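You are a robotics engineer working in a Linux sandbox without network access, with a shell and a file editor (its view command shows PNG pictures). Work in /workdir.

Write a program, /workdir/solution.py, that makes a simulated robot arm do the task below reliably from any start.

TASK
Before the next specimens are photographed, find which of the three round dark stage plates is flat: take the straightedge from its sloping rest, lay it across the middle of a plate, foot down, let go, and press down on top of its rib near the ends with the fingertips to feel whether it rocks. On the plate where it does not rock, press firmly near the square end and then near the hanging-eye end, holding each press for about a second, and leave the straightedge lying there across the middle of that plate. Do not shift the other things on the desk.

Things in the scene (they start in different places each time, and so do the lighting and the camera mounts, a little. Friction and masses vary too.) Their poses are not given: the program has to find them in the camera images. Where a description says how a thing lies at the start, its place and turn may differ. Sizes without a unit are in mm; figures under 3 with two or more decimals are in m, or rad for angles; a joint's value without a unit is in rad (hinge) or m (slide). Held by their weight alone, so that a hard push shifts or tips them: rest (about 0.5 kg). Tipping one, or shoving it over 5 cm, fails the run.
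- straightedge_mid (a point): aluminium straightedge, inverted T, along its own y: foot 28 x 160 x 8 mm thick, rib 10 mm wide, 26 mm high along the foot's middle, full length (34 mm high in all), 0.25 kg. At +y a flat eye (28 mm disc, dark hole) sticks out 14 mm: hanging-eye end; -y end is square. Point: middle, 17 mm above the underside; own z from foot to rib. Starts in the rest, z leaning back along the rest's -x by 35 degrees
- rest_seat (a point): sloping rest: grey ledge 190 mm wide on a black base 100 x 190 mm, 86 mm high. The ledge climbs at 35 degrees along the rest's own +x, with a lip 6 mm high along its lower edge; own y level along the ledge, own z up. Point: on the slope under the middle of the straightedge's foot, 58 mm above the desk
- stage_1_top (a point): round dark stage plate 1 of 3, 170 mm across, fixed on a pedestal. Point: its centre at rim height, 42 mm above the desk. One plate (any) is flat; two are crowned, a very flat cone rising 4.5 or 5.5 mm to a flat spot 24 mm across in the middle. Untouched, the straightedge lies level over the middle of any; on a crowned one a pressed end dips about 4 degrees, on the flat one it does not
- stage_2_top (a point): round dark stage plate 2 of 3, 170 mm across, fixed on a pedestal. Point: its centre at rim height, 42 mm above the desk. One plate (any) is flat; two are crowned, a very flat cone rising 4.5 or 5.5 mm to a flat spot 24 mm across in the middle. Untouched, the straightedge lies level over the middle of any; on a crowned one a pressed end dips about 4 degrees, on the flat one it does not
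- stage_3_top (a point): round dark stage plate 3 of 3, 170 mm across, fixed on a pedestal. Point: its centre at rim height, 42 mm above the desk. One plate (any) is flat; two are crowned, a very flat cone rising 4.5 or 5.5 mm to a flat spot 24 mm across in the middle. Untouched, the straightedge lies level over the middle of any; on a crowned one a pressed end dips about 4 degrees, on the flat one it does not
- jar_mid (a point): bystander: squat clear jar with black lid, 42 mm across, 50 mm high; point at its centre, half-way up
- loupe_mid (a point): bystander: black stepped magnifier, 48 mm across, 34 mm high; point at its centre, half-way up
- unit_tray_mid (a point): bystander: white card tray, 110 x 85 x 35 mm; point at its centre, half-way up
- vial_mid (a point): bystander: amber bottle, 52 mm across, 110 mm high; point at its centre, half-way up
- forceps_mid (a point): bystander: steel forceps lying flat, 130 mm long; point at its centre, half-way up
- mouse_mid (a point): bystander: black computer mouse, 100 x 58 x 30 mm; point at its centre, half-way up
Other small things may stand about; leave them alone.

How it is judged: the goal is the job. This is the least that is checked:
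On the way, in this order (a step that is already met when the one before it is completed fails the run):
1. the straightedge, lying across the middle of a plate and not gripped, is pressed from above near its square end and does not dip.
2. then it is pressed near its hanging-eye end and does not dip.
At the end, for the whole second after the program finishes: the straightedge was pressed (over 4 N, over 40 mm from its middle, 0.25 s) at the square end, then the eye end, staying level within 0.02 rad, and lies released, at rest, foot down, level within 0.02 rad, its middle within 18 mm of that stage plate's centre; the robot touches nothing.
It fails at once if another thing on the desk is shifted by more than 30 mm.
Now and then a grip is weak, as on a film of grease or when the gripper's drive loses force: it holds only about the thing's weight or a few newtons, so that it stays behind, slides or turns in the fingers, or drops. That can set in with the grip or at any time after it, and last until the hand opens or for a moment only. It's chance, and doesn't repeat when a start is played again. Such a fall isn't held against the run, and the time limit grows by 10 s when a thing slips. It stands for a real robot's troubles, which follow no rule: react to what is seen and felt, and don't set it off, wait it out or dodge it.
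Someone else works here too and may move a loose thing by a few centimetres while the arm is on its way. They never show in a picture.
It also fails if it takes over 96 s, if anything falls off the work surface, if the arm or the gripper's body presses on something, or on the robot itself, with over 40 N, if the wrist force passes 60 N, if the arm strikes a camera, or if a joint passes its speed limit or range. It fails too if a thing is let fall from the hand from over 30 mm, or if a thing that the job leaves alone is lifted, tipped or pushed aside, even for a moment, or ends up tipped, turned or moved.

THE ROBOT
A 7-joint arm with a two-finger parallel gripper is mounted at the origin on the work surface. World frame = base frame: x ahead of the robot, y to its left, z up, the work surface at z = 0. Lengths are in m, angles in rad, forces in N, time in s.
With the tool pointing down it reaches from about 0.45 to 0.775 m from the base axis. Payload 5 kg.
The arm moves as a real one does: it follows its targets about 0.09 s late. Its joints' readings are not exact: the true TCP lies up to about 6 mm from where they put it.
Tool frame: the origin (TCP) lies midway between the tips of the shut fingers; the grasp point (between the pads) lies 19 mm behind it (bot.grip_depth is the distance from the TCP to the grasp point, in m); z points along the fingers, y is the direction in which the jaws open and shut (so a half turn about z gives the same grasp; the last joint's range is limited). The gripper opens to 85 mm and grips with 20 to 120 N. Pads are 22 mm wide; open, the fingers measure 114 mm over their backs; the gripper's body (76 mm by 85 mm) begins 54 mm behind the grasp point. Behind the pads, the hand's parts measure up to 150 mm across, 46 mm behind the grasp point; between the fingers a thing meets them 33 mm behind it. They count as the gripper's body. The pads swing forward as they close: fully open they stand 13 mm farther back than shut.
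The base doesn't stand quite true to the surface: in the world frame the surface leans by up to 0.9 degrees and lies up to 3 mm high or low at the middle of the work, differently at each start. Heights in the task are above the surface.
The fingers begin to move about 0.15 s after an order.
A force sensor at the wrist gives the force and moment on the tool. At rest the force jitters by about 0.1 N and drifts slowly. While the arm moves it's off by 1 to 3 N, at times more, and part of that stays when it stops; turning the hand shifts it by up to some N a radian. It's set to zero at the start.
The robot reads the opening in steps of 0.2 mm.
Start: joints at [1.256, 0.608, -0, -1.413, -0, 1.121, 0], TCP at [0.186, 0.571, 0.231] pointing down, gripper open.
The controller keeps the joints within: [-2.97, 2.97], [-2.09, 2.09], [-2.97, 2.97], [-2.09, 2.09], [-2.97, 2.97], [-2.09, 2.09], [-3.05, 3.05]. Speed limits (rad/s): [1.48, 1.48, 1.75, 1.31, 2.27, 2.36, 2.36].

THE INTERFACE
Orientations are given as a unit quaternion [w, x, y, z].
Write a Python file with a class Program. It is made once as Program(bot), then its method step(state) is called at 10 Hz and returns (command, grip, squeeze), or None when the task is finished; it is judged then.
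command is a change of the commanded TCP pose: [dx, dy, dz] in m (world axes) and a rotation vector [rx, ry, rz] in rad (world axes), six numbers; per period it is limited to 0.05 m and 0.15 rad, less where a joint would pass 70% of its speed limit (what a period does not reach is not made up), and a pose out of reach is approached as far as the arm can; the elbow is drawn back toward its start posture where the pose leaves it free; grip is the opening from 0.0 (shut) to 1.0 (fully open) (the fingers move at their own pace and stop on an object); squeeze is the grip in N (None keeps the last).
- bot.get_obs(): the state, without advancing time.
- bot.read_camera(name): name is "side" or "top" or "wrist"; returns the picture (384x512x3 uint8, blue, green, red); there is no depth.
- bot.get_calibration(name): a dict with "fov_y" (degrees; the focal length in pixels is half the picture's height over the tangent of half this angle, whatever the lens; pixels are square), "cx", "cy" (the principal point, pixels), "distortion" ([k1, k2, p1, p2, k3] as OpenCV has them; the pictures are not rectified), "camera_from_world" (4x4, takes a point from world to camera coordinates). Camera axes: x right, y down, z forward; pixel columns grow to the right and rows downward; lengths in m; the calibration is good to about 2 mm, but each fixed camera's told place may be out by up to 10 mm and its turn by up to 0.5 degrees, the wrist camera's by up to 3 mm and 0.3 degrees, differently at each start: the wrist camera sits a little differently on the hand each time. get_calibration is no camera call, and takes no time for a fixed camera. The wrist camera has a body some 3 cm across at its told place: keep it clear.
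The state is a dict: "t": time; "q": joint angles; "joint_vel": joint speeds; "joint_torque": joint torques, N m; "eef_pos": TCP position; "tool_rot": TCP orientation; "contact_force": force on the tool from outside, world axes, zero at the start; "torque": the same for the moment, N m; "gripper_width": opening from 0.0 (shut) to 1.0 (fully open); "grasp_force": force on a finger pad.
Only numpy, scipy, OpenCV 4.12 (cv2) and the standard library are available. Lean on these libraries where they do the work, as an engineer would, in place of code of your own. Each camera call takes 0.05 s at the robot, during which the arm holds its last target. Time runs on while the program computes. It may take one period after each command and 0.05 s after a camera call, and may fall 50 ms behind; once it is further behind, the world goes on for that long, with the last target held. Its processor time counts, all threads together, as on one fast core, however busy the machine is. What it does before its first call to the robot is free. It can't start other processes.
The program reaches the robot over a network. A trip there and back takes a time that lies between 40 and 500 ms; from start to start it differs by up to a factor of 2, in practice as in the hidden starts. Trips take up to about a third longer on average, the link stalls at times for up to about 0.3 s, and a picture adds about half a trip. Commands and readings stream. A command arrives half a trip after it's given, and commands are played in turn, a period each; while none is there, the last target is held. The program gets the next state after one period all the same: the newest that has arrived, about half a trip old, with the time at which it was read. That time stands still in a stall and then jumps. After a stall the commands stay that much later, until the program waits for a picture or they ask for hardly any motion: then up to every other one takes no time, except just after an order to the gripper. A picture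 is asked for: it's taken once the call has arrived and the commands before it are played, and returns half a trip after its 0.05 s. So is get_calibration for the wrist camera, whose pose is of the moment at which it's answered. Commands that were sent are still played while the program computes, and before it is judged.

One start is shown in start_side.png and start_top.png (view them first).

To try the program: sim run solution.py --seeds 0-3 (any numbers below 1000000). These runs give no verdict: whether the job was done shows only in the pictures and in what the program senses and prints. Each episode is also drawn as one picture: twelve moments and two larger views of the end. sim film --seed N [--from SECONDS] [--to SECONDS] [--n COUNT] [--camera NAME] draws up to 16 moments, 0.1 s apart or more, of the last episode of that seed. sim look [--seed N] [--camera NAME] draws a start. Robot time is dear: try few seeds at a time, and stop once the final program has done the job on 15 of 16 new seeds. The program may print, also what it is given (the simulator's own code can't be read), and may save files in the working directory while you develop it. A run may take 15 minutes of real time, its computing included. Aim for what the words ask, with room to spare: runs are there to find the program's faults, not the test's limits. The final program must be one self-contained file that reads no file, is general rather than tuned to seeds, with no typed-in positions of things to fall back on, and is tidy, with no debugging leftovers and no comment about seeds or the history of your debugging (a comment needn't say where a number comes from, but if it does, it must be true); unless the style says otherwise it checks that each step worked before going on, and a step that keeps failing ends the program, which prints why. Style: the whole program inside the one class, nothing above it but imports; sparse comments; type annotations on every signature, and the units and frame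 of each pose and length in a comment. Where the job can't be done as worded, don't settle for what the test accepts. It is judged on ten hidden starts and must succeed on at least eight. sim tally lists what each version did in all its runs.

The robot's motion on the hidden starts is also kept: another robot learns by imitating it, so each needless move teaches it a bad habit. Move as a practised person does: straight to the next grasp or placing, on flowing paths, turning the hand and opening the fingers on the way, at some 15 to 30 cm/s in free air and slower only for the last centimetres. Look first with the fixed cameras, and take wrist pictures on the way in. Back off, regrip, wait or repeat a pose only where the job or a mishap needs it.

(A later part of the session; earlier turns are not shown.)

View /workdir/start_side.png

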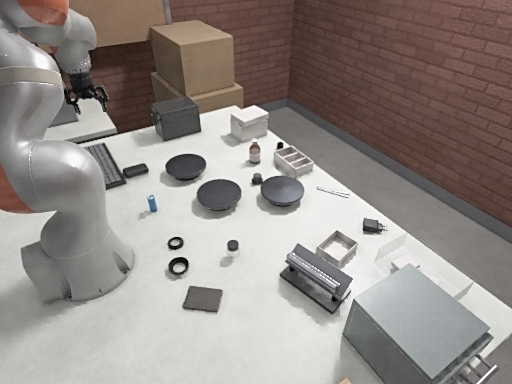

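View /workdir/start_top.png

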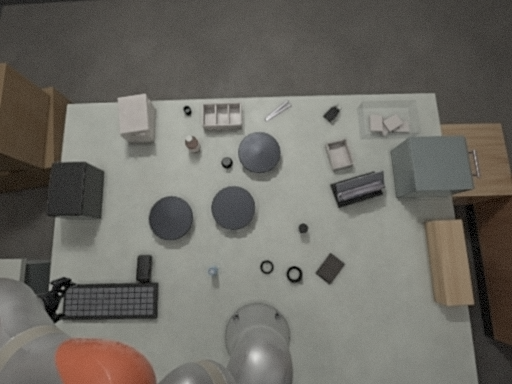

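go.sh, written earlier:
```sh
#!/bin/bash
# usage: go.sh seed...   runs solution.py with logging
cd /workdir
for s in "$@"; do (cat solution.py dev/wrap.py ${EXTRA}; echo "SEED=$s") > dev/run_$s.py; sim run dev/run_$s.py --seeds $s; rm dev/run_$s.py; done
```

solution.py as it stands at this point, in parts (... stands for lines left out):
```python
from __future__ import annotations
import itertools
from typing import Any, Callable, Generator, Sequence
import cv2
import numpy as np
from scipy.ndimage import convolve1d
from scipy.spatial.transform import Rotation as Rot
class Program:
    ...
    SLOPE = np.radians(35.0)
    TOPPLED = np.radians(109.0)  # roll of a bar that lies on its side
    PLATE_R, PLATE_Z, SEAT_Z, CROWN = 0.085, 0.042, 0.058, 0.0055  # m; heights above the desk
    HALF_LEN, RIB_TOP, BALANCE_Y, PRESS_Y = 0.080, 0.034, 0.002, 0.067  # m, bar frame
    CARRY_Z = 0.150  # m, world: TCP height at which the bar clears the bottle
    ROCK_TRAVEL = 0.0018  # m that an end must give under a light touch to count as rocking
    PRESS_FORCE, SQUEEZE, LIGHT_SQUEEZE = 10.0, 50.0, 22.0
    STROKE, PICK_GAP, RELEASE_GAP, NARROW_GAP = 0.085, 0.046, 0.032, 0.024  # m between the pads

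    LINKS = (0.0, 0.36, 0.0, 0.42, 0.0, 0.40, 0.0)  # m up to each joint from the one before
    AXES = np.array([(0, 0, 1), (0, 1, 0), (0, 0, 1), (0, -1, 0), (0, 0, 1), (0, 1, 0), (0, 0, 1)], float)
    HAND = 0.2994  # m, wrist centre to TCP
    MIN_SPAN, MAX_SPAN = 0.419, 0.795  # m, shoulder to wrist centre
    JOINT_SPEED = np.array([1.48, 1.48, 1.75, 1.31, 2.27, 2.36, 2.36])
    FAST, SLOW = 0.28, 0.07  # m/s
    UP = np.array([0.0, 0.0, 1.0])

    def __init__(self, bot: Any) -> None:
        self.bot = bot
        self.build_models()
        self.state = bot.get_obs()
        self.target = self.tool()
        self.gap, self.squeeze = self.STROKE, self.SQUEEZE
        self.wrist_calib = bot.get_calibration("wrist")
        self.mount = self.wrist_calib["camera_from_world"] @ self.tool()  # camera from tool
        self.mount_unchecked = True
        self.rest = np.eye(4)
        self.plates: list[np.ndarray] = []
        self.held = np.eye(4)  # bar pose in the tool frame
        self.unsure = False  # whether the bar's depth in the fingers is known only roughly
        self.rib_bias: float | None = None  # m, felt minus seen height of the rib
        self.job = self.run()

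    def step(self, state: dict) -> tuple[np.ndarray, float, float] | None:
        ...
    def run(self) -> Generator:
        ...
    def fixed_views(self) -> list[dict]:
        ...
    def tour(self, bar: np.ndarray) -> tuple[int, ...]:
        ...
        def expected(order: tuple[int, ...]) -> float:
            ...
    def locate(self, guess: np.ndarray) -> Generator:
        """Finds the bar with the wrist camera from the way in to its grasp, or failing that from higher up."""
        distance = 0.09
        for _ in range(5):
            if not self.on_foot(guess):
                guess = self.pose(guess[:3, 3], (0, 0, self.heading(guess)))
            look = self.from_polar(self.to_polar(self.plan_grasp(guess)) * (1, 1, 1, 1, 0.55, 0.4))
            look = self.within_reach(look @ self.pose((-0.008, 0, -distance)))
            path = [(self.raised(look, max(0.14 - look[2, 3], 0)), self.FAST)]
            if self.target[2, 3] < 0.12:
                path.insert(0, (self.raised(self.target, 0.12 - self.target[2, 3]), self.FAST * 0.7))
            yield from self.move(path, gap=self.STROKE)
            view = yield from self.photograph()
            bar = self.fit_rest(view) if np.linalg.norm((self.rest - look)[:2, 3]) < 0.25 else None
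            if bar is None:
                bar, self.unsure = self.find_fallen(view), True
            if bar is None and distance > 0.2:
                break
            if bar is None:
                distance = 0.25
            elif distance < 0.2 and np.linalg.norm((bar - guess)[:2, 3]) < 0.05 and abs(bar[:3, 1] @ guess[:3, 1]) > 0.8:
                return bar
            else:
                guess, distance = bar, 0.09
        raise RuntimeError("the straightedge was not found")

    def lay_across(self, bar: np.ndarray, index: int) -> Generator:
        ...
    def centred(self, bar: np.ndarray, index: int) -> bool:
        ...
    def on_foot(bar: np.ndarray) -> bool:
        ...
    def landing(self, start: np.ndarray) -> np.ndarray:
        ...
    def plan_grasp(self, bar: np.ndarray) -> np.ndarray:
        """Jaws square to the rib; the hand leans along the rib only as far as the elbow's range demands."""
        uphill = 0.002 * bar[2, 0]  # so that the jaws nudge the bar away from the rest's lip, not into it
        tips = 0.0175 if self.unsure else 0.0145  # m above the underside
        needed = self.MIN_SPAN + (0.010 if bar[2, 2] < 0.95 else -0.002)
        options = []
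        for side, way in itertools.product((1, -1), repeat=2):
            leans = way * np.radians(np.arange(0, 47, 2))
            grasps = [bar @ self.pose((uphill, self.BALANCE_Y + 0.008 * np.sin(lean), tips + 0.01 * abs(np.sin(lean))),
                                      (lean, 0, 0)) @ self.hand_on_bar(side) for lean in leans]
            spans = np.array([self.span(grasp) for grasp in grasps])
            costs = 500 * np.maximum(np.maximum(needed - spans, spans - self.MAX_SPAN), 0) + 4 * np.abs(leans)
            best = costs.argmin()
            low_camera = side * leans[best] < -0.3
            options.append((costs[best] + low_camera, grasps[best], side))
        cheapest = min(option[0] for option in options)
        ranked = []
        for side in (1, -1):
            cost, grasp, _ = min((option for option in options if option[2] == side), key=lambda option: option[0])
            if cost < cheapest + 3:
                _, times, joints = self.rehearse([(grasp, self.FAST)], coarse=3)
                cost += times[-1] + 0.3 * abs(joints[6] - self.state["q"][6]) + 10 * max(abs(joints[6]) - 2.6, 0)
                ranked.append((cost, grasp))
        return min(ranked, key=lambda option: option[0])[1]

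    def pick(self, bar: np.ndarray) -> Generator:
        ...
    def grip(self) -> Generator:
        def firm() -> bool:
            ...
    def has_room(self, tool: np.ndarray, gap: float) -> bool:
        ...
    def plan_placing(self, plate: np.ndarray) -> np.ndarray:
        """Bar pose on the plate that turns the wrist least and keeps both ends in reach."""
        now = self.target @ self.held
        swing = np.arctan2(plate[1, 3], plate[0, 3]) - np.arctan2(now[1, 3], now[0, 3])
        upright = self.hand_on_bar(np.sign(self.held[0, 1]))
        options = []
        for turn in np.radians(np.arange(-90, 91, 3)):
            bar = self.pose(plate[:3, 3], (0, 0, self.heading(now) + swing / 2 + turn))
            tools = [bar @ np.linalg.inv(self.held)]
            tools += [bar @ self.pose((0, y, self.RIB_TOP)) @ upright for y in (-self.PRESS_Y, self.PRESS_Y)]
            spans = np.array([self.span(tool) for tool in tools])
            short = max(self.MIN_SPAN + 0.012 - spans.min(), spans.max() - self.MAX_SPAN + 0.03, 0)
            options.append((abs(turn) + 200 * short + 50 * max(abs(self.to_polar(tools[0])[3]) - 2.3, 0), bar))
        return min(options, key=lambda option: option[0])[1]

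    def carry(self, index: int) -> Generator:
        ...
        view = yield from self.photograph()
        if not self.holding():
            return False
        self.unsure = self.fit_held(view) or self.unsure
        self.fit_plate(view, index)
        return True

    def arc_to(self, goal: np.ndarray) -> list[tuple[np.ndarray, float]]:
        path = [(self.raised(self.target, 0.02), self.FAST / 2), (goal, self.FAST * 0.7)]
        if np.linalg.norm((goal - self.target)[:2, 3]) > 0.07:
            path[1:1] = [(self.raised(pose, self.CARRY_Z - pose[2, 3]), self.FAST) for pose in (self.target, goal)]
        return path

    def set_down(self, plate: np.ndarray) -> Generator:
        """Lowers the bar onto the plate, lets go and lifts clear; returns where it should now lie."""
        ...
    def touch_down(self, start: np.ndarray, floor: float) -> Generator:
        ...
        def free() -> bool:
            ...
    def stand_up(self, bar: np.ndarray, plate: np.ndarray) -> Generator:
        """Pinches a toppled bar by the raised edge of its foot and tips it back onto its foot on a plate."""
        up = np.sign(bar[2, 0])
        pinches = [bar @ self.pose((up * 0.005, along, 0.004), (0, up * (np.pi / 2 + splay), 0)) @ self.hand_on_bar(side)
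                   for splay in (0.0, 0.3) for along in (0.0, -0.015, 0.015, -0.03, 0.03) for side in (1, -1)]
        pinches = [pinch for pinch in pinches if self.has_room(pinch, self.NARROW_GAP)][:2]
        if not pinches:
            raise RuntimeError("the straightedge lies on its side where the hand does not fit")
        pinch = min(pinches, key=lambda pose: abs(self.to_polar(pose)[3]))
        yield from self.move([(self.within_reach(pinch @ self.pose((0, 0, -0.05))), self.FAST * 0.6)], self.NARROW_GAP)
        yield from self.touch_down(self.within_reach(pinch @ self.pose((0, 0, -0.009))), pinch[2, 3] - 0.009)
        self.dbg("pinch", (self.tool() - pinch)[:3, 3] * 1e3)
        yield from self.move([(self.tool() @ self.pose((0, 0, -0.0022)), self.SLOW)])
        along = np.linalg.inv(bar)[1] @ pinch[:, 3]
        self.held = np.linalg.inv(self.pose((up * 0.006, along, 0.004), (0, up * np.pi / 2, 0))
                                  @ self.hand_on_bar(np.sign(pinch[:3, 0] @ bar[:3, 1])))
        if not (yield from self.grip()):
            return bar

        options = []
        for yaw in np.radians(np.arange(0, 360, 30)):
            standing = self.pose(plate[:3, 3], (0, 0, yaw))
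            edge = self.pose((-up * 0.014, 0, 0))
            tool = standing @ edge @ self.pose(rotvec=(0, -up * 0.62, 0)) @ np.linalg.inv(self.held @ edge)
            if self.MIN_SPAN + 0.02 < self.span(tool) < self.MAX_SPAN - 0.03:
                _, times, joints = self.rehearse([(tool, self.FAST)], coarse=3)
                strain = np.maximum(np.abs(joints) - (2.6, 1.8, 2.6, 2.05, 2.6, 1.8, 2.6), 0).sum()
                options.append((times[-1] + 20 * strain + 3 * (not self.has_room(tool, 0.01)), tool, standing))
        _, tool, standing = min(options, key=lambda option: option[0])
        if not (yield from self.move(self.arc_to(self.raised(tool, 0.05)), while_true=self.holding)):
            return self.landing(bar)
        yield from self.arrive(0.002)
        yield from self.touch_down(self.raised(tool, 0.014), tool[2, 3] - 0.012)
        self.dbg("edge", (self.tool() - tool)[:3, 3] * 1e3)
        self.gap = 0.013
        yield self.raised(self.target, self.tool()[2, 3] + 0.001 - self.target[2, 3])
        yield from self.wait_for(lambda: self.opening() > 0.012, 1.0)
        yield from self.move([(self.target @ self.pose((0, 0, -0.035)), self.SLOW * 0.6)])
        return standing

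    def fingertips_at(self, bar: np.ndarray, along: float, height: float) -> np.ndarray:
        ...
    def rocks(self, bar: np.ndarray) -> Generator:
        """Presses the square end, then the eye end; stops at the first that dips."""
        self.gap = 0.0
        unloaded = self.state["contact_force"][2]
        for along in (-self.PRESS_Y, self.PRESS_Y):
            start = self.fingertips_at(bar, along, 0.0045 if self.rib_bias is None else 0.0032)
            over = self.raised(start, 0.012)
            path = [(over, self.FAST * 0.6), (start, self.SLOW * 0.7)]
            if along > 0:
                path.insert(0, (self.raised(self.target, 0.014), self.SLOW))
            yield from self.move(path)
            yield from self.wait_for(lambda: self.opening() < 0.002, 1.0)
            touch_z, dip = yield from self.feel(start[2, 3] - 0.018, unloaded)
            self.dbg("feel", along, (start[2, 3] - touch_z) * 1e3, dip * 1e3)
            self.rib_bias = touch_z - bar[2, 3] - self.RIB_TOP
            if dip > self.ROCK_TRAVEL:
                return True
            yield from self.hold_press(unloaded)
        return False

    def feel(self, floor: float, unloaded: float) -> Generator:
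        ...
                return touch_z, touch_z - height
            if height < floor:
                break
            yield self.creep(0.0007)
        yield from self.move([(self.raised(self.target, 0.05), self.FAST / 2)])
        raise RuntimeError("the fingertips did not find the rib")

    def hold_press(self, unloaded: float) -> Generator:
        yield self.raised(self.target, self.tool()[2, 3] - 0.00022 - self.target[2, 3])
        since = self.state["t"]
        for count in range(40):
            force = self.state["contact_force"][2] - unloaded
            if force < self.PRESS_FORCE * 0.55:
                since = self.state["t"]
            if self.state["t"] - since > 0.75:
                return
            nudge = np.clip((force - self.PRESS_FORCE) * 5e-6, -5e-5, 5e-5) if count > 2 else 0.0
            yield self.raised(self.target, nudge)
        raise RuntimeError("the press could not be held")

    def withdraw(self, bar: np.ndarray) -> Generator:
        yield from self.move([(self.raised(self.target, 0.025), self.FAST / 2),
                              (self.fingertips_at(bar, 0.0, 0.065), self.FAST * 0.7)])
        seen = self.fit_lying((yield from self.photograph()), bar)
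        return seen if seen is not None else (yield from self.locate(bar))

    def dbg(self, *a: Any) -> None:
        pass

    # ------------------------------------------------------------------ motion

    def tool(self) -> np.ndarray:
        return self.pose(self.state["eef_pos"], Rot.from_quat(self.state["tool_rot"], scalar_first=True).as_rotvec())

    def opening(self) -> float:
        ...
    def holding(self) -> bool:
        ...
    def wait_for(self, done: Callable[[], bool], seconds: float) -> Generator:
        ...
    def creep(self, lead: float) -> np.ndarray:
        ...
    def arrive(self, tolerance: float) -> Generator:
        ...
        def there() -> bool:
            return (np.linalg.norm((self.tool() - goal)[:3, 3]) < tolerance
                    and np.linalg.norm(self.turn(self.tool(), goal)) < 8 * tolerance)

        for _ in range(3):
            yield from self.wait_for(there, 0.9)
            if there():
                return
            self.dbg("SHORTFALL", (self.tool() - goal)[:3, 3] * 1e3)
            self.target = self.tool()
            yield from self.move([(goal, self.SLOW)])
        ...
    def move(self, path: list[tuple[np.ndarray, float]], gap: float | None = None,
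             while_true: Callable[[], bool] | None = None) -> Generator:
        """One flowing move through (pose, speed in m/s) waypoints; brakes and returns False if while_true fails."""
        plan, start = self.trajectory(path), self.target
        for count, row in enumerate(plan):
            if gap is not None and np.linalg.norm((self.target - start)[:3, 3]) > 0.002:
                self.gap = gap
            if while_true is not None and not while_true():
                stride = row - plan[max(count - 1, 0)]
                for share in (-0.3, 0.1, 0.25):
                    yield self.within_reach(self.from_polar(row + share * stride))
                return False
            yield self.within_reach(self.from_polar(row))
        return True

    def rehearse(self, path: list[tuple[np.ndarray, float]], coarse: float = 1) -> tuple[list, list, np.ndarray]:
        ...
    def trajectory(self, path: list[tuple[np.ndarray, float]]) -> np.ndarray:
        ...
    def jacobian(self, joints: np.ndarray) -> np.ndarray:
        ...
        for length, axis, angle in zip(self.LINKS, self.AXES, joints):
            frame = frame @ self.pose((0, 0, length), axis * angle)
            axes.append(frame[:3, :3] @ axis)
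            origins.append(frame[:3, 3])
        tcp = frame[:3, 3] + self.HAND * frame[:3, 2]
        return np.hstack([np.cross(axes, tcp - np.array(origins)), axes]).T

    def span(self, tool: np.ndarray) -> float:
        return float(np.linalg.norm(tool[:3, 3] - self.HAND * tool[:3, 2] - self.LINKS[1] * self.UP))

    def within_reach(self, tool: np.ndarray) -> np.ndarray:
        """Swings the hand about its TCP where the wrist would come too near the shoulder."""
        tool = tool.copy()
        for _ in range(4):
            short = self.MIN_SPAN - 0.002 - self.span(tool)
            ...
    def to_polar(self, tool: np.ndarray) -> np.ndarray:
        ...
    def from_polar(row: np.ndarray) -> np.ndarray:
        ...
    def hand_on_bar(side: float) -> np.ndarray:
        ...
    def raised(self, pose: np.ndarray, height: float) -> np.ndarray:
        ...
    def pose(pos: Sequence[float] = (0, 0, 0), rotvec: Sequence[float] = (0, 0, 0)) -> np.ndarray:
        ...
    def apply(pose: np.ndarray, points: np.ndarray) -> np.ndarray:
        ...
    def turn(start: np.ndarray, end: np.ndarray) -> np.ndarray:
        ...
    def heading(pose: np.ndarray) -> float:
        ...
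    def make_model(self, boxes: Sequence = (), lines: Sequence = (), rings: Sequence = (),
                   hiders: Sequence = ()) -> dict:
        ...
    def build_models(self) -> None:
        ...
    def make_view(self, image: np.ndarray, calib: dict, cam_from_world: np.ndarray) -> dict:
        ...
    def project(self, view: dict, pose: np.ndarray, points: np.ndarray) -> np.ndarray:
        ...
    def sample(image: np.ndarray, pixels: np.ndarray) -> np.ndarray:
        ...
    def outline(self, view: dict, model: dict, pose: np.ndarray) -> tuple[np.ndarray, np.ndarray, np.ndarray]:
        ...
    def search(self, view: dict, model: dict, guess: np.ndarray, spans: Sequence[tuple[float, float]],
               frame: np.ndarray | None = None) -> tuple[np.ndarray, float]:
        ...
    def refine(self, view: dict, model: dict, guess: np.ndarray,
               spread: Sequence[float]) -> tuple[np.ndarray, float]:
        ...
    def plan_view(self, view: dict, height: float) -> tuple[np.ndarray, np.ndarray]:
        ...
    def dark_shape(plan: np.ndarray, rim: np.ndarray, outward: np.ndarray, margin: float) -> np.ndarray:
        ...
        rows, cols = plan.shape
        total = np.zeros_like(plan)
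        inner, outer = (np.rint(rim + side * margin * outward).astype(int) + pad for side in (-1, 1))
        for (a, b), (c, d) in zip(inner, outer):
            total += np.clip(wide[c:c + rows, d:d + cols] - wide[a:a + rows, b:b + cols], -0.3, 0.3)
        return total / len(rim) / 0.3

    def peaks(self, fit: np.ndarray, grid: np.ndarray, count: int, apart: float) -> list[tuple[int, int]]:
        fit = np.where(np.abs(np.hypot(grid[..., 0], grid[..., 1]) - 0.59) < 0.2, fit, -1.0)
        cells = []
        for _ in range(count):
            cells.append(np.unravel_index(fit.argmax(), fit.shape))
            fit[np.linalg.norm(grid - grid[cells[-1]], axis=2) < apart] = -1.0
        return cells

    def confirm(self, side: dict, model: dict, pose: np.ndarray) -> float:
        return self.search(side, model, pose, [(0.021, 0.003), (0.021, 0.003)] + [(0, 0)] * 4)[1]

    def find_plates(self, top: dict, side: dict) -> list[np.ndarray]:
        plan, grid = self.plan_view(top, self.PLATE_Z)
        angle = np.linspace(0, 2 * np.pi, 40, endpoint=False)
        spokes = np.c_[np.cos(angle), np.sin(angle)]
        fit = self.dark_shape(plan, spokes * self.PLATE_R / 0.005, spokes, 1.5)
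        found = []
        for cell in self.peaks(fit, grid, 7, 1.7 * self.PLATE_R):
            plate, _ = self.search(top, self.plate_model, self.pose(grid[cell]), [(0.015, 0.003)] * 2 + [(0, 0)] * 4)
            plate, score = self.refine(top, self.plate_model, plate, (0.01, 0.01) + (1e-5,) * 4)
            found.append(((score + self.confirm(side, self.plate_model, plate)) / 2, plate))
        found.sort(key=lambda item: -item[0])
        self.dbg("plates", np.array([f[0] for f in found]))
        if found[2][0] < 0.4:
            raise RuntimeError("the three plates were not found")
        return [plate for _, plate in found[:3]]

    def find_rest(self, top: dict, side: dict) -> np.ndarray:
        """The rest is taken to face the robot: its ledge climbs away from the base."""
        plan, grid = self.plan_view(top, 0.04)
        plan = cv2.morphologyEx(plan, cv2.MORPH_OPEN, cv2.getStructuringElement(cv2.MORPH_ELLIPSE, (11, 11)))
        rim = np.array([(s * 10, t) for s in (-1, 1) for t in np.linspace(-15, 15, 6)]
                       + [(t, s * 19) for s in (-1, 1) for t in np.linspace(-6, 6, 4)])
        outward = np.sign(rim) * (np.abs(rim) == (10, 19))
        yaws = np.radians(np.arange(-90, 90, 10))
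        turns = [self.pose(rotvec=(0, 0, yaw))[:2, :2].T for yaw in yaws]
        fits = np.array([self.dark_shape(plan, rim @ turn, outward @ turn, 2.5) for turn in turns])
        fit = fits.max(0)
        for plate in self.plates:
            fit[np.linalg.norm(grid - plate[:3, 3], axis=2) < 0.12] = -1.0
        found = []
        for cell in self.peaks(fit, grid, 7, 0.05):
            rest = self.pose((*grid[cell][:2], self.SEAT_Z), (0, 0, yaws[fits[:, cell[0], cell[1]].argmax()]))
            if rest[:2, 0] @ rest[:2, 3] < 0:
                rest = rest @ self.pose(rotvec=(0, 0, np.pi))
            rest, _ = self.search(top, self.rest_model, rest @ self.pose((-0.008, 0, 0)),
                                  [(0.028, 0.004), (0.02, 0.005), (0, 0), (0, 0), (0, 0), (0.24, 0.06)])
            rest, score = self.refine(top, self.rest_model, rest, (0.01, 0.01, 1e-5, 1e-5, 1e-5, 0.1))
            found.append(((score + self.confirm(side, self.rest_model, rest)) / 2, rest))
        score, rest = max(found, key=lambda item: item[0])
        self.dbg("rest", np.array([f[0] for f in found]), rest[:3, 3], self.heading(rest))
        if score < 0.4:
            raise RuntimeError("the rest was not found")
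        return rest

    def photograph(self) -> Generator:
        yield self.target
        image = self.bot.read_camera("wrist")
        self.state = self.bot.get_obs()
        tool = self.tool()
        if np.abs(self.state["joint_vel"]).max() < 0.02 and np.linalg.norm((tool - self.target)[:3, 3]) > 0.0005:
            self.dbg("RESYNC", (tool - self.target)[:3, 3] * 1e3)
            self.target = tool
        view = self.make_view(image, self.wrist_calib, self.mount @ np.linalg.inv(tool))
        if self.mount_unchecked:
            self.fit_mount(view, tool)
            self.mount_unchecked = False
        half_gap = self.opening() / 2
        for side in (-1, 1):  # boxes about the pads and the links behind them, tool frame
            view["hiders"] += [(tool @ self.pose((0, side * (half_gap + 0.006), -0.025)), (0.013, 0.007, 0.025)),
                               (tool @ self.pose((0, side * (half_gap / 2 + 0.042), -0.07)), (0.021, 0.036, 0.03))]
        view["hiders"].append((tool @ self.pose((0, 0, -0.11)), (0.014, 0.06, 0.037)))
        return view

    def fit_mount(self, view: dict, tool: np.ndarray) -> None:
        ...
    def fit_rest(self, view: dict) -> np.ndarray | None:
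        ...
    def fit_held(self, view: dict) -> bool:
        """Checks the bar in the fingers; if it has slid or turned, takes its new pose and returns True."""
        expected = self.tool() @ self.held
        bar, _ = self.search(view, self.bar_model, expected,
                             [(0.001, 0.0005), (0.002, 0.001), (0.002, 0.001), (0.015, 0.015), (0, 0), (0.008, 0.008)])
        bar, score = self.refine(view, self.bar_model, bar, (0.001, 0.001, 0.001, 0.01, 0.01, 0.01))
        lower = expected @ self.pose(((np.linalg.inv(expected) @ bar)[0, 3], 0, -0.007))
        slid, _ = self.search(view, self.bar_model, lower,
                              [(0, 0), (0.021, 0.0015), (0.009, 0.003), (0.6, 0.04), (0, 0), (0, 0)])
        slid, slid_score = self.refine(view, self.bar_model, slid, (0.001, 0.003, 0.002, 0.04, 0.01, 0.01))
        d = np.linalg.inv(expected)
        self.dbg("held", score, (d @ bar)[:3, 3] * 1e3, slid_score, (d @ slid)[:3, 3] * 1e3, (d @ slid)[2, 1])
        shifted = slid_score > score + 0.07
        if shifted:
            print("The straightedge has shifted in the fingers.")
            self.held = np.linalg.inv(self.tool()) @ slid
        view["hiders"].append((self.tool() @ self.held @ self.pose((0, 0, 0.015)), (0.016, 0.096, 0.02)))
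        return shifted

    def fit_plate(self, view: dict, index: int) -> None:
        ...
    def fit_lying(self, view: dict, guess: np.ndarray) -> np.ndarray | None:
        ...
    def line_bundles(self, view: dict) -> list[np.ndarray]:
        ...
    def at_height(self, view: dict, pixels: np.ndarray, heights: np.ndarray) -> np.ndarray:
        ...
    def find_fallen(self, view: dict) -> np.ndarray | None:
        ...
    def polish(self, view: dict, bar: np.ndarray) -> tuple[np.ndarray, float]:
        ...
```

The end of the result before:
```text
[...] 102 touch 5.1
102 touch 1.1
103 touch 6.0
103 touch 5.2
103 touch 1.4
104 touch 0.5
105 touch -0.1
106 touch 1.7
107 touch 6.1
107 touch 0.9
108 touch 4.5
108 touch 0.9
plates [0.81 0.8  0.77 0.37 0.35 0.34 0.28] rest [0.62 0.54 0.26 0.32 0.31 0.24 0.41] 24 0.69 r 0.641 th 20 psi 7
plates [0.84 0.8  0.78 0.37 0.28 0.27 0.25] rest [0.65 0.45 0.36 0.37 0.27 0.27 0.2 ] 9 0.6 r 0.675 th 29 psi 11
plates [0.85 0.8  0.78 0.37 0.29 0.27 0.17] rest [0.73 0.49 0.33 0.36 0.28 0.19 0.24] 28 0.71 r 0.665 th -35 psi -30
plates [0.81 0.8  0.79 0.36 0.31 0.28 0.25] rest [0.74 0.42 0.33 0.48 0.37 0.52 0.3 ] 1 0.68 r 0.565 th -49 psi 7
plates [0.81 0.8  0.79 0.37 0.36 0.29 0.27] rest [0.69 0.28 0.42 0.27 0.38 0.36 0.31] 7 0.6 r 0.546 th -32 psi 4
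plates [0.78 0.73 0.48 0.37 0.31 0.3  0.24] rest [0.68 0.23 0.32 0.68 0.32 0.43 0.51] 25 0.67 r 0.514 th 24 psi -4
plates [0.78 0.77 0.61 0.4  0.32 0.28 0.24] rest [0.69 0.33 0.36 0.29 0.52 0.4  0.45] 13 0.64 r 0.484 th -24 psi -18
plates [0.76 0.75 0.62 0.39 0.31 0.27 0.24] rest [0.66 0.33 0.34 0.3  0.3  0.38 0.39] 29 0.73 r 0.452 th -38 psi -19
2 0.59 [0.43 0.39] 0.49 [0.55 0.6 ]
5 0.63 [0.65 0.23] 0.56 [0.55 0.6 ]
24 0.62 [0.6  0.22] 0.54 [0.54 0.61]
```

```bash
cd /workdir; python3 - <<'E'
s=open('solution.py').read()
def rep(a,b,n=1):
    global s
    assert s.count(a)==n,a
    s=s.replace(a,b)
rep('''            found.append(((score + self.confirm(side, self.rest_model, rest)) / 2, rest))
''','''            if np.linalg.norm(rest[:2, 3]) < self.REACH:
                found.append(((score + self.confirm(side, self.rest_model, rest)) / 2, rest))
''')
rep("score, rest = max(found, key=lambda item: item[0])","score, rest = max(found, key=lambda item: item[0], default=(0.0, None))")
rep("    JOINT_SPEED = np.array([1.48, 1.48, 1.75, 1.31, 2.27, 2.36, 2.36])","    REACH = 0.775  # m from the base axis\n    JOINT_SPEED = np.array([1.48, 1.48, 1.75, 1.31, 2.27, 2.36, 2.36])  # rad/s")
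rep("((score + self.confirm(side, self.plate_model, plate)) / 2, plate)","((fit[cell] + score + self.confirm(side, self.plate_model, plate)) / 3, plate)")
rep('''                for share in (-0.3, 0.1, 0.25):
''','''                for share in (-0.3, 0.1, 0.25) if np.abs(stride[:3]).max() > 0.012 else ():
''')
rep('''def peaks(self, fit: np.ndarray, grid: np.ndarray, count: int, apart: float) -> list[tuple[int, int]]:
''','''def peaks(self, fit: np.ndarray, grid: np.ndarray, count: int, apart: float) -> list[tuple[int, int]]:
        """The best cells within the arm's ring of reach, at least apart (m) from one another."""
''')
rep('''    def confirm(self, side: dict, model: dict, pose: np.ndarray) -> float:
''','''    def confirm(self, side: dict, model: dict, pose: np.ndarray) -> float:
        """How well the side camera agrees with a find of the top camera."""
''')
rep('''    def photograph(self) -> Generator:
''','''    def photograph(self) -> Generator:
        """A wrist view; the hand stands still for it, so the target is also re-synchronised here."""
''')
rep('''    def span(self, tool: np.ndarray) -> float:
''','''    def span(self, tool: np.ndarray) -> float:
        """Distance (m) from shoulder to wrist centre, which the elbow's range limits."""
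''')
rep('''    def arc_to(self, goal: np.ndarray) -> list[tuple[np.ndarray, float]]:
''','''    def arc_to(self, goal: np.ndarray) -> list[tuple[np.ndarray, float]]:
        """Waypoints that take the held bar over the things on the desk."""
''')
rep('''    def withdraw(self, bar: np.ndarray) -> Generator:
''','''    def withdraw(self, bar: np.ndarray) -> Generator:
        """Lifts the hand away and checks where the bar has stayed."""
''')
rep('''    def hold_press(self, unloaded: float) -> Generator:
''','''    def hold_press(self, unloaded: float) -> Generator:
        """Holds the press force for about a second, the link's delay included; unloaded is the free reading (N)."""
''')
rep('''        self.job = self.run()
''','''        self.job = self.run()  # yields the commanded TCP pose for each period
''')
rep("        self.target = self.tool()\n        self.gap, self.squeeze = self.STROKE, self.SQUEEZE\n","        self.target = self.tool()  # commanded TCP pose\n        self.gap, self.squeeze = self.STROKE, self.SQUEEZE\n")
rep("        self.rib_bias: float | None = None  # m, felt minus seen height of the rib","        self.rib_bias: float | None = None  # m, felt minus expected height of the rib")
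rep('''            if dip > self.ROCK_TRAVEL:''','''            if dip > self.ROCK_TRAVEL:''')
rep('''            elif distance < 0.2 and np.linalg.norm((bar - guess)[:2, 3]) < 0.05 and abs(bar[:3, 1] @ guess[:3, 1]) > 0.8:
''','''            elif (distance < 0.2 and np.linalg.norm((bar - guess)[:2, 3]) < 0.05
                  and abs(bar[:3, 1] @ guess[:3, 1]) > 0.8):
''')
rep('''        pinches = [bar @ self.pose((up * 0.005, along, 0.004), (0, up * (np.pi / 2 + splay), 0)) @ self.hand_on_bar(side)
''','''
        def on_flange(inset: float, along: float, splay: float, side: float) -> np.ndarray:
            """Tool pose in the bar frame, its TCP inset (m) from the middle of the foot toward the raised edge."""
            return self.pose((up * inset, along, 0.004), (0, up * (np.pi / 2 + splay), 0)) @ self.hand_on_bar(side)

        pinches = [bar @ on_flange(0.005, along, splay, side)
''')
rep('''        self.held = np.linalg.inv(self.pose((up * 0.006, along, 0.004), (0, up * np.pi / 2, 0))
                                  @ self.hand_on_bar(np.sign(pinch[:3, 0] @ bar[:3, 1])))
''','''        self.held = np.linalg.inv(on_flange(0.006, along, 0.0, np.sign(pinch[:3, 0] @ bar[:3, 1])))
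''')
rep('''        _, tool, standing = min(options''','''        if not options:
            raise RuntimeError("the straightedge cannot be stood up within reach")
        _, tool, standing = min(options''')
rep('''        options = []
        for yaw in np.radians(np.arange(0, 360, 30)):''','''        # Set down on the foot's other edge, tilted little enough to settle upright when let go.
        options = []
        for yaw in np.radians(np.arange(0, 360, 30)):''')
open('dev/master.py','w').write(s)
E
cat > dev/strip.py <<'E'
s=open('/workdir/dev/master.py').read()
s=s.replace('''    def dbg(self, *a: Any) -> None:
        pass

''','')
s='\n'.join(l for l in s.split('\n') if 'self.dbg(' not in l and l.strip()!='d = np.linalg.inv(expected)')
open('/workdir/solution.py','w').write(s)
E
python3 dev/strip.py; sed -i 's/cat solution.py/cat dev\/master.py/' dev/go.sh; awk 'length>120{print FILENAME":"NR}' solution.py; wc -l solution.py; sed -n 1,400p solution.py
```

```text
926 solution.py
from __future__ import annotations

import itertools
from typing import Any, Callable, Generator, Sequence

import cv2
import numpy as np
from scipy.ndimage import convolve1d
from scipy.spatial.transform import Rotation as Rot


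class Program:
    """Lays the straightedge (the "bar") on one plate after another until it does not rock.

    Lengths are in m, angles in rad, forces in N. Poses are 4x4 matrices in the world frame unless
    a comment says otherwise. The origin of the bar is the middle of its underside (y to the eye,
    z to the rib), that of the rest its seat, that of a plate its centre at rim height.
    """

    SLOPE = np.radians(35.0)
    TOPPLED = np.radians(109.0)  # roll of a bar that lies on its side
    PLATE_R, PLATE_Z, SEAT_Z, CROWN = 0.085, 0.042, 0.058, 0.0055  # m; heights above the desk
    HALF_LEN, RIB_TOP, BALANCE_Y, PRESS_Y = 0.080, 0.034, 0.002, 0.067  # m, bar frame
    CARRY_Z = 0.150  # m, world: TCP height at which the bar clears the bottle
    ROCK_TRAVEL = 0.0018  # m that an end must give under a light touch to count as rocking
    PRESS_FORCE, SQUEEZE, LIGHT_SQUEEZE = 10.0, 50.0, 22.0
    STROKE, PICK_GAP, RELEASE_GAP, NARROW_GAP = 0.085, 0.046, 0.032, 0.024  # m between the pads

    LINKS = (0.0, 0.36, 0.0, 0.42, 0.0, 0.40, 0.0)  # m up to each joint from the one before
    AXES = np.array([(0, 0, 1), (0, 1, 0), (0, 0, 1), (0, -1, 0), (0, 0, 1), (0, 1, 0), (0, 0, 1)], float)
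    HAND = 0.2994  # m, wrist centre to TCP
    MIN_SPAN, MAX_SPAN = 0.419, 0.795  # m, shoulder to wrist centre
    REACH = 0.775  # m from the base axis
    JOINT_SPEED = np.array([1.48, 1.48, 1.75, 1.31, 2.27, 2.36, 2.36])  # rad/s
    FAST, SLOW = 0.28, 0.07  # m/s
    UP = np.array([0.0, 0.0, 1.0])

    def __init__(self, bot: Any) -> None:
        self.bot = bot
        self.build_models()
        self.state = bot.get_obs()
        self.target = self.tool()  # commanded TCP pose
        self.gap, self.squeeze = self.STROKE, self.SQUEEZE
        self.wrist_calib = bot.get_calibration("wrist")
        self.mount = self.wrist_calib["camera_from_world"] @ self.tool()  # camera from tool
        self.mount_unchecked = True
        self.rest = np.eye(4)
        self.plates: list[np.ndarray] = []
        self.held = np.eye(4)  # bar pose in the tool frame
        self.unsure = False  # whether the bar's depth in the fingers is known only roughly
        self.rib_bias: float | None = None  # m, felt minus expected height of the rib
        self.job = self.run()  # yields the commanded TCP pose for each period

    def step(self, state: dict) -> tuple[np.ndarray, float, float] | None:
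        self.state = state
        try:
            goal = next(self.job)
        except StopIteration:
            return None
        except RuntimeError as reason:
            print(f"Stopped: {reason}")
            return None
        command = np.r_[goal[:3, 3] - self.target[:3, 3], self.turn(self.target, goal)]
        self.target = goal
        return command, self.gap / self.STROKE, self.squeeze

    # ----------------------------------------------------------------- the job

    def run(self) -> Generator:
        views = self.fixed_views()
        self.plates = self.find_plates(*views)
        self.rest = self.find_rest(*views)
        bar = yield from self.locate(self.rest @ self.slope)
        for index in self.tour(bar):
            for _ in range(2):
                bar = yield from self.lay_across(bar, index)
                if (yield from self.rocks(bar)):
                    print(f"The plate at {self.plates[index][:2, 3].round(3)} rocks.")
                    break
                bar = yield from self.withdraw(bar)
                if np.linalg.norm((bar - self.plates[index])[:2, 3]) < 0.014:
                    print(f"The plate at {self.plates[index][:2, 3].round(3)} is flat; the straightedge lies on it.")
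                    return
            else:
                raise RuntimeError("the straightedge keeps sliding off the middle when pressed")
        raise RuntimeError("the straightedge rocked on every plate")

    def fixed_views(self) -> list[dict]:
        views = []
        for name in ("top", "side"):
            calib = self.bot.get_calibration(name)
            views.append(self.make_view(self.bot.read_camera(name), calib, calib["camera_from_world"]))
        return views

    def tour(self, bar: np.ndarray) -> tuple[int, ...]:
        """The order of plates with the shortest expected carry."""
        def expected(order: tuple[int, ...]) -> float:
            stops = np.array([bar[:2, 3]] + [self.plates[i][:2, 3] for i in order])
            return float(np.linalg.norm(np.diff(stops, axis=0), axis=1) @ (3, 2, 1))
        return min(itertools.permutations(range(3)), key=expected)

    def locate(self, guess: np.ndarray) -> Generator:
        """Finds the bar with the wrist camera from the way in to its grasp, or failing that from higher up."""
        distance = 0.09
        for _ in range(5):
            if not self.on_foot(guess):
                guess = self.pose(guess[:3, 3], (0, 0, self.heading(guess)))
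            look = self.from_polar(self.to_polar(self.plan_grasp(guess)) * (1, 1, 1, 1, 0.55, 0.4))
            look = self.within_reach(look @ self.pose((-0.008, 0, -distance)))
            path = [(self.raised(look, max(0.14 - look[2, 3], 0)), self.FAST)]
            if self.target[2, 3] < 0.12:
                path.insert(0, (self.raised(self.target, 0.12 - self.target[2, 3]), self.FAST * 0.7))
            yield from self.move(path, gap=self.STROKE)
            view = yield from self.photograph()
            bar = self.fit_rest(view) if np.linalg.norm((self.rest - look)[:2, 3]) < 0.25 else None
            if bar is None:
                bar, self.unsure = self.find_fallen(view), True
            if bar is None and distance > 0.2:
                break
            if bar is None:
                distance = 0.25
            elif (distance < 0.2 and np.linalg.norm((bar - guess)[:2, 3]) < 0.05
                  and abs(bar[:3, 1] @ guess[:3, 1]) > 0.8):
                return bar
            else:
                guess, distance = bar, 0.09
        raise RuntimeError("the straightedge was not found")

    def lay_across(self, bar: np.ndarray, index: int) -> Generator:
        """Moves the bar to the middle of a plate, whatever mishaps occur, and returns its pose there."""
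        for _ in range(5):
            if not self.on_foot(bar):
                print("The straightedge lies on its side; standing it up.")
                bar = yield from self.stand_up(bar, self.plates[index])
            elif not (yield from self.pick(bar)):
                print("The fingers did not get hold of the straightedge.")
            elif not (yield from self.carry(index)):
                print("The straightedge slipped out of the fingers.")
                bar = self.landing(bar)
            else:
                bar = yield from self.set_down(self.plates[index])
                seen = self.fit_lying((yield from self.photograph()), bar)
                if seen is not None:
                    bar = seen
                    if self.centred(bar, index):
                        return bar
                    print("The straightedge lies off the middle; laying it again.")
                    continue
            bar = yield from self.locate(bar)
        raise RuntimeError("the straightedge could not be laid across the plate")

    def centred(self, bar: np.ndarray, index: int) -> bool:
        off = np.abs(np.linalg.inv(bar) @ self.plates[index])[:2, 3]
        return off[0] < 0.009 and off[1] < 0.007

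    @staticmethod
    def on_foot(bar: np.ndarray) -> bool:
        return bar[2, 2] > 0.6

    def landing(self, start: np.ndarray) -> np.ndarray:
        """Where a bar that was taken up at start and has just left the fingers should lie."""
        bar = self.tool() @ self.held
        if np.linalg.norm((bar - start)[:2, 3]) < 0.05:
            return start
        return self.pose((*bar[:2, 3], self.PLATE_Z), (0, 0, self.heading(bar)))

    def plan_grasp(self, bar: np.ndarray) -> np.ndarray:
        """Jaws square to the rib; the hand leans along the rib only as far as the elbow's range demands."""
        uphill = 0.002 * bar[2, 0]  # so that the jaws nudge the bar away from the rest's lip, not into it
        tips = 0.0175 if self.unsure else 0.0145  # m above the underside
        needed = self.MIN_SPAN + (0.010 if bar[2, 2] < 0.95 else -0.002)
        options = []
        for side, way in itertools.product((1, -1), repeat=2):
            leans = way * np.radians(np.arange(0, 47, 2))
            grasps = [bar @ self.pose((uphill, self.BALANCE_Y + 0.008 * np.sin(lean), tips + 0.01 * abs(np.sin(lean))),
                                      (lean, 0, 0)) @ self.hand_on_bar(side) for lean in leans]
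            spans = np.array([self.span(grasp) for grasp in grasps])
            costs = 500 * np.maximum(np.maximum(needed - spans, spans - self.MAX_SPAN), 0) + 4 * np.abs(leans)
            best = costs.argmin()
            low_camera = side * leans[best] < -0.3
            options.append((costs[best] + low_camera, grasps[best], side))
        cheapest = min(option[0] for option in options)
        ranked = []
        for side in (1, -1):
            cost, grasp, _ = min((option for option in options if option[2] == side), key=lambda option: option[0])
            if cost < cheapest + 3:
                _, times, joints = self.rehearse([(grasp, self.FAST)], coarse=3)
                cost += times[-1] + 0.3 * abs(joints[6] - self.state["q"][6]) + 10 * max(abs(joints[6]) - 2.6, 0)
                ranked.append((cost, grasp))
        return min(ranked, key=lambda option: option[0])[1]

    def pick(self, bar: np.ndarray) -> Generator:
        grasp = self.plan_grasp(bar)
        gap = self.PICK_GAP if self.has_room(grasp, self.PICK_GAP) else self.NARROW_GAP
        if not self.has_room(grasp, gap):
            raise RuntimeError("the straightedge lies where the hand does not fit")
        above = grasp @ self.pose((0, 0, -0.034 if bar[2, 3] > 0.025 else -0.07))
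        path = [(above, self.FAST * 0.6), (grasp, self.SLOW)]
        if self.target[2, 3] < above[2, 3]:
            path.insert(0, (self.raised(self.target, above[2, 3] - self.target[2, 3]), self.SLOW))
        if not (yield from self.move(path, gap, lambda: self.state["grasp_force"] < 3 or self.opening() < 0.002)):
            return False
        yield from self.arrive(0.004)
        self.held = np.linalg.inv(grasp) @ bar
        self.held[1, 3] = 0.0
        return (yield from self.grip())

    def grip(self) -> Generator:
        def firm() -> bool:
            return self.holding() and self.state["grasp_force"] > self.SQUEEZE / 2

        for _ in range(3):
            self.gap, self.squeeze = 0.0, self.SQUEEZE
            yield from self.wait_for(lambda: firm() or self.opening() < 0.003, 1.2)
            if firm():
                return True
            weak = self.holding()
            self.gap = self.NARROW_GAP
            yield from self.wait_for(lambda: self.opening() > 0.02, 1.2)
            if not weak:
                break
            print("The grip is weak; gripping again.")
        return False

    def has_room(self, tool: np.ndarray, gap: float) -> bool:
        """Whether the hand, open by gap, keeps clear of the plates and the rest."""
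        steps = np.array(list(itertools.product(np.linspace(-1, 1, 7), repeat=3)))
        hand = self.apply(tool, np.vstack([steps * (0.012, gap / 2 + 0.012, 0.03) - (0, 0, 0.03),
                                           steps * (0.022, gap / 2 + 0.045, 0.01) - (0, 0, 0.072)]))
        for plate in self.plates:
            if np.any((np.linalg.norm(hand[:, :2] - plate[:2, 3], axis=1) < self.PLATE_R) & (hand[:, 2] < plate[2, 3])):
                return False
        return not any(np.all(np.abs(self.apply(np.linalg.inv(self.rest @ box), hand)) < half, axis=1).any()
                       for box, half in self.rest_model["solids"][:3])

    def plan_placing(self, plate: np.ndarray) -> np.ndarray:
        """Bar pose on the plate that turns the wrist least and keeps both ends in reach."""
        now = self.target @ self.held
        swing = np.arctan2(plate[1, 3], plate[0, 3]) - np.arctan2(now[1, 3], now[0, 3])
        upright = self.hand_on_bar(np.sign(self.held[0, 1]))
        options = []
        for turn in np.radians(np.arange(-90, 91, 3)):
            bar = self.pose(plate[:3, 3], (0, 0, self.heading(now) + swing / 2 + turn))
            tools = [bar @ np.linalg.inv(self.held)]
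            tools += [bar @ self.pose((0, y, self.RIB_TOP)) @ upright for y in (-self.PRESS_Y, self.PRESS_Y)]
            spans = np.array([self.span(tool) for tool in tools])
            short = max(self.MIN_SPAN + 0.012 - spans.min(), spans.max() - self.MAX_SPAN + 0.03, 0)
            options.append((abs(turn) + 200 * short + 50 * max(abs(self.to_polar(tools[0])[3]) - 2.3, 0), bar))
        return min(options, key=lambda option: option[0])[1]

    def carry(self, index: int) -> Generator:
        """Brings the bar above a plate and measures both; False if the bar is lost on the way."""
        hover = self.raised(self.plan_placing(self.plates[index]), 0.055) @ np.linalg.inv(self.held)
        if not (yield from self.move(self.arc_to(hover), while_true=self.holding)):
            return False
        view = yield from self.photograph()
        if not self.holding():
            return False
        self.unsure = self.fit_held(view) or self.unsure
        self.fit_plate(view, index)
        return True

    def arc_to(self, goal: np.ndarray) -> list[tuple[np.ndarray, float]]:
        """Waypoints that take the held bar over the things on the desk."""
        path = [(self.raised(self.target, 0.02), self.FAST / 2), (goal, self.FAST * 0.7)]
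        if np.linalg.norm((goal - self.target)[:2, 3]) > 0.07:
            path[1:1] = [(self.raised(pose, self.CARRY_Z - pose[2, 3]), self.FAST) for pose in (self.target, goal)]
        return path

    def set_down(self, plate: np.ndarray) -> Generator:
        """Lowers the bar onto the plate, lets go and lifts clear; returns where it should now lie."""
        bar = self.pose(plate[:3, 3], (0, 0, self.heading(self.target @ self.held)))
        tool = bar @ np.linalg.inv(self.held)
        outward = np.r_[tool[:2, 3], 0] / np.linalg.norm(tool[:2, 3])
        tool[:3, 3] += outward * np.clip(self.MIN_SPAN - self.span(tool), 0, 0.007)
        doubt = 0.008 if self.unsure else 0.0035
        self.squeeze = self.LIGHT_SQUEEZE  # an early contact then slides the rib up the pads instead of jamming
        yield from self.touch_down(self.raised(tool, self.CROWN + doubt), tool[2, 3] - 0.002 - doubt)
        landed = self.tool()
        bar = landed @ self.held
        bar[2, 3] = np.clip(bar[2, 3], plate[2, 3] - 0.001, plate[2, 3] + self.CROWN + 0.002)
        if self.unsure or not self.holding():
            bar[2, 3], self.rib_bias, self.unsure = plate[2, 3] + self.CROWN, None, False
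        self.gap, self.squeeze = self.RELEASE_GAP, self.SQUEEZE
        yield self.raised(self.target, landed[2, 3] - self.target[2, 3])
        yield from self.wait_for(lambda: self.opening() > 0.013, 1.2)
        yield from self.move([(self.raised(self.target, 0.012), self.FAST / 2),
                              (self.fingertips_at(bar, 0.0, 0.016), self.FAST / 2)])
        return bar

    def touch_down(self, start: np.ndarray, floor: float) -> Generator:
        """Moves to start, then sinks until the wrist feels support or the TCP reaches the floor height."""
        hanging = self.state["contact_force"][2]

        def free() -> bool:
            return self.state["contact_force"][2] - hanging < 6.0 and self.opening() > 0.004

        if not (yield from self.move([(self.raised(start, 0.012), self.FAST / 2), (start, self.SLOW)], None, free)):
            return
        loads = [self.state["contact_force"][2]]
        while len(loads) < 130 and free() and self.target[2, 3] > floor:
            yield self.creep(0.0007)
            loads.append(self.state["contact_force"][2])
            if self.tool()[2, 3] < start[2, 3] - 0.0003 and loads[-1] - np.median(loads[-6:-1]) > 1.9:
                return

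    def stand_up(self, bar: np.ndarray, plate: np.ndarray) -> Generator:
        """Pinches a toppled bar by the raised edge of its foot and tips it back onto its foot on a plate."""
        up = np.sign(bar[2, 0])

        def on_flange(inset: float, along: float, splay: float, side: float) -> np.ndarray:
            """Tool pose in the bar frame, its TCP inset (m) from the middle of the foot toward the raised edge."""
            return self.pose((up * inset, along, 0.004), (0, up * (np.pi / 2 + splay), 0)) @ self.hand_on_bar(side)

        pinches = [bar @ on_flange(0.005, along, splay, side)
                   for splay in (0.0, 0.3) for along in (0.0, -0.015, 0.015, -0.03, 0.03) for side in (1, -1)]
        pinches = [pinch for pinch in pinches if self.has_room(pinch, self.NARROW_GAP)][:2]
        if not pinches:
            raise RuntimeError("the straightedge lies on its side where the hand does not fit")
        pinch = min(pinches, key=lambda pose: abs(self.to_polar(pose)[3]))
        yield from self.move([(self.within_reach(pinch @ self.pose((0, 0, -0.05))), self.FAST * 0.6)], self.NARROW_GAP)
        yield from self.touch_down(self.within_reach(pinch @ self.pose((0, 0, -0.009))), pinch[2, 3] - 0.009)
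        yield from self.move([(self.tool() @ self.pose((0, 0, -0.0022)), self.SLOW)])
        along = np.linalg.inv(bar)[1] @ pinch[:, 3]
        self.held = np.linalg.inv(on_flange(0.006, along, 0.0, np.sign(pinch[:3, 0] @ bar[:3, 1])))
        if not (yield from self.grip()):
            return bar

        # Set down on the foot's other edge, tilted little enough to settle upright when let go.
        options = []
        for yaw in np.radians(np.arange(0, 360, 30)):
            standing = self.pose(plate[:3, 3], (0, 0, yaw))
            edge = self.pose((-up * 0.014, 0, 0))
            tool = standing @ edge @ self.pose(rotvec=(0, -up * 0.62, 0)) @ np.linalg.inv(self.held @ edge)
            if self.MIN_SPAN + 0.02 < self.span(tool) < self.MAX_SPAN - 0.03:
                _, times, joints = self.rehearse([(tool, self.FAST)], coarse=3)
                strain = np.maximum(np.abs(joints) - (2.6, 1.8, 2.6, 2.05, 2.6, 1.8, 2.6), 0).sum()
                options.append((times[-1] + 20 * strain + 3 * (not self.has_room(tool, 0.01)), tool, standing))
        if not options:
            raise RuntimeError("the straightedge cannot be stood up within reach")
        _, tool, standing = min(options, key=lambda option: option[0])
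        if not (yield from self.move(self.arc_to(self.raised(tool, 0.05)), while_true=self.holding)):
            return self.landing(bar)
        yield from self.arrive(0.002)
        yield from self.touch_down(self.raised(tool, 0.014), tool[2, 3] - 0.012)
        self.gap = 0.013
        yield self.raised(self.target, self.tool()[2, 3] + 0.001 - self.target[2, 3])
        yield from self.wait_for(lambda: self.opening() > 0.012, 1.0)
        yield from self.move([(self.target @ self.pose((0, 0, -0.035)), self.SLOW * 0.6)])
        return standing

    def fingertips_at(self, bar: np.ndarray, along: float, height: float) -> np.ndarray:
        """Upright tool pose at a place along the rib (m, bar frame) and a height (m) above its top."""
        side = np.sign(self.target[:3, 0] @ bar[:3, 1])
        spot = (0, along, self.RIB_TOP + (self.rib_bias or 0.0) + height)
        return self.within_reach(bar @ self.pose(spot) @ self.hand_on_bar(side))

    def rocks(self, bar: np.ndarray) -> Generator:
        """Presses the square end, then the eye end; stops at the first that dips."""
        self.gap = 0.0
        unloaded = self.state["contact_force"][2]
        for along in (-self.PRESS_Y, self.PRESS_Y):
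            start = self.fingertips_at(bar, along, 0.0045 if self.rib_bias is None else 0.0032)
            over = self.raised(start, 0.012)
            path = [(over, self.FAST * 0.6), (start, self.SLOW * 0.7)]
            if along > 0:
                path.insert(0, (self.raised(self.target, 0.014), self.SLOW))
            yield from self.move(path)
            yield from self.wait_for(lambda: self.opening() < 0.002, 1.0)
            touch_z, dip = yield from self.feel(start[2, 3] - 0.018, unloaded)
            self.rib_bias = touch_z - bar[2, 3] - self.RIB_TOP
            if dip > self.ROCK_TRAVEL:
                return True
            yield from self.hold_press(unloaded)
        return False

    def feel(self, floor: float, unloaded: float) -> Generator:
        """Sinks until the rib resists or gives way; returns the height of first touch and the give (m)."""
        touch_z = None
        for _ in range(120):
            height, pad = self.tool()[2, 3], self.state["grasp_force"]
            firm = pad > 2.0 or self.state["contact_force"][2] - unloaded > 6.0
            if touch_z is None and (pad > 0.05 or firm):
                touch_z = height
            if touch_z is not None and (firm or touch_z - height > self.ROCK_TRAVEL + 0.0003):
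                return touch_z, touch_z - height
            if height < floor:
                break
            yield self.creep(0.0007)
        yield from self.move([(self.raised(self.target, 0.05), self.FAST / 2)])
        raise RuntimeError("the fingertips did not find the rib")

    def hold_press(self, unloaded: float) -> Generator:
        """Holds the press force for about a second, the link's delay included; unloaded is the free reading (N)."""
        yield self.raised(self.target, self.tool()[2, 3] - 0.00022 - self.target[2, 3])
        since = self.state["t"]
        for count in range(40):
            force = self.state["contact_force"][2] - unloaded
            if force < self.PRESS_FORCE * 0.55:
                since = self.state["t"]
```

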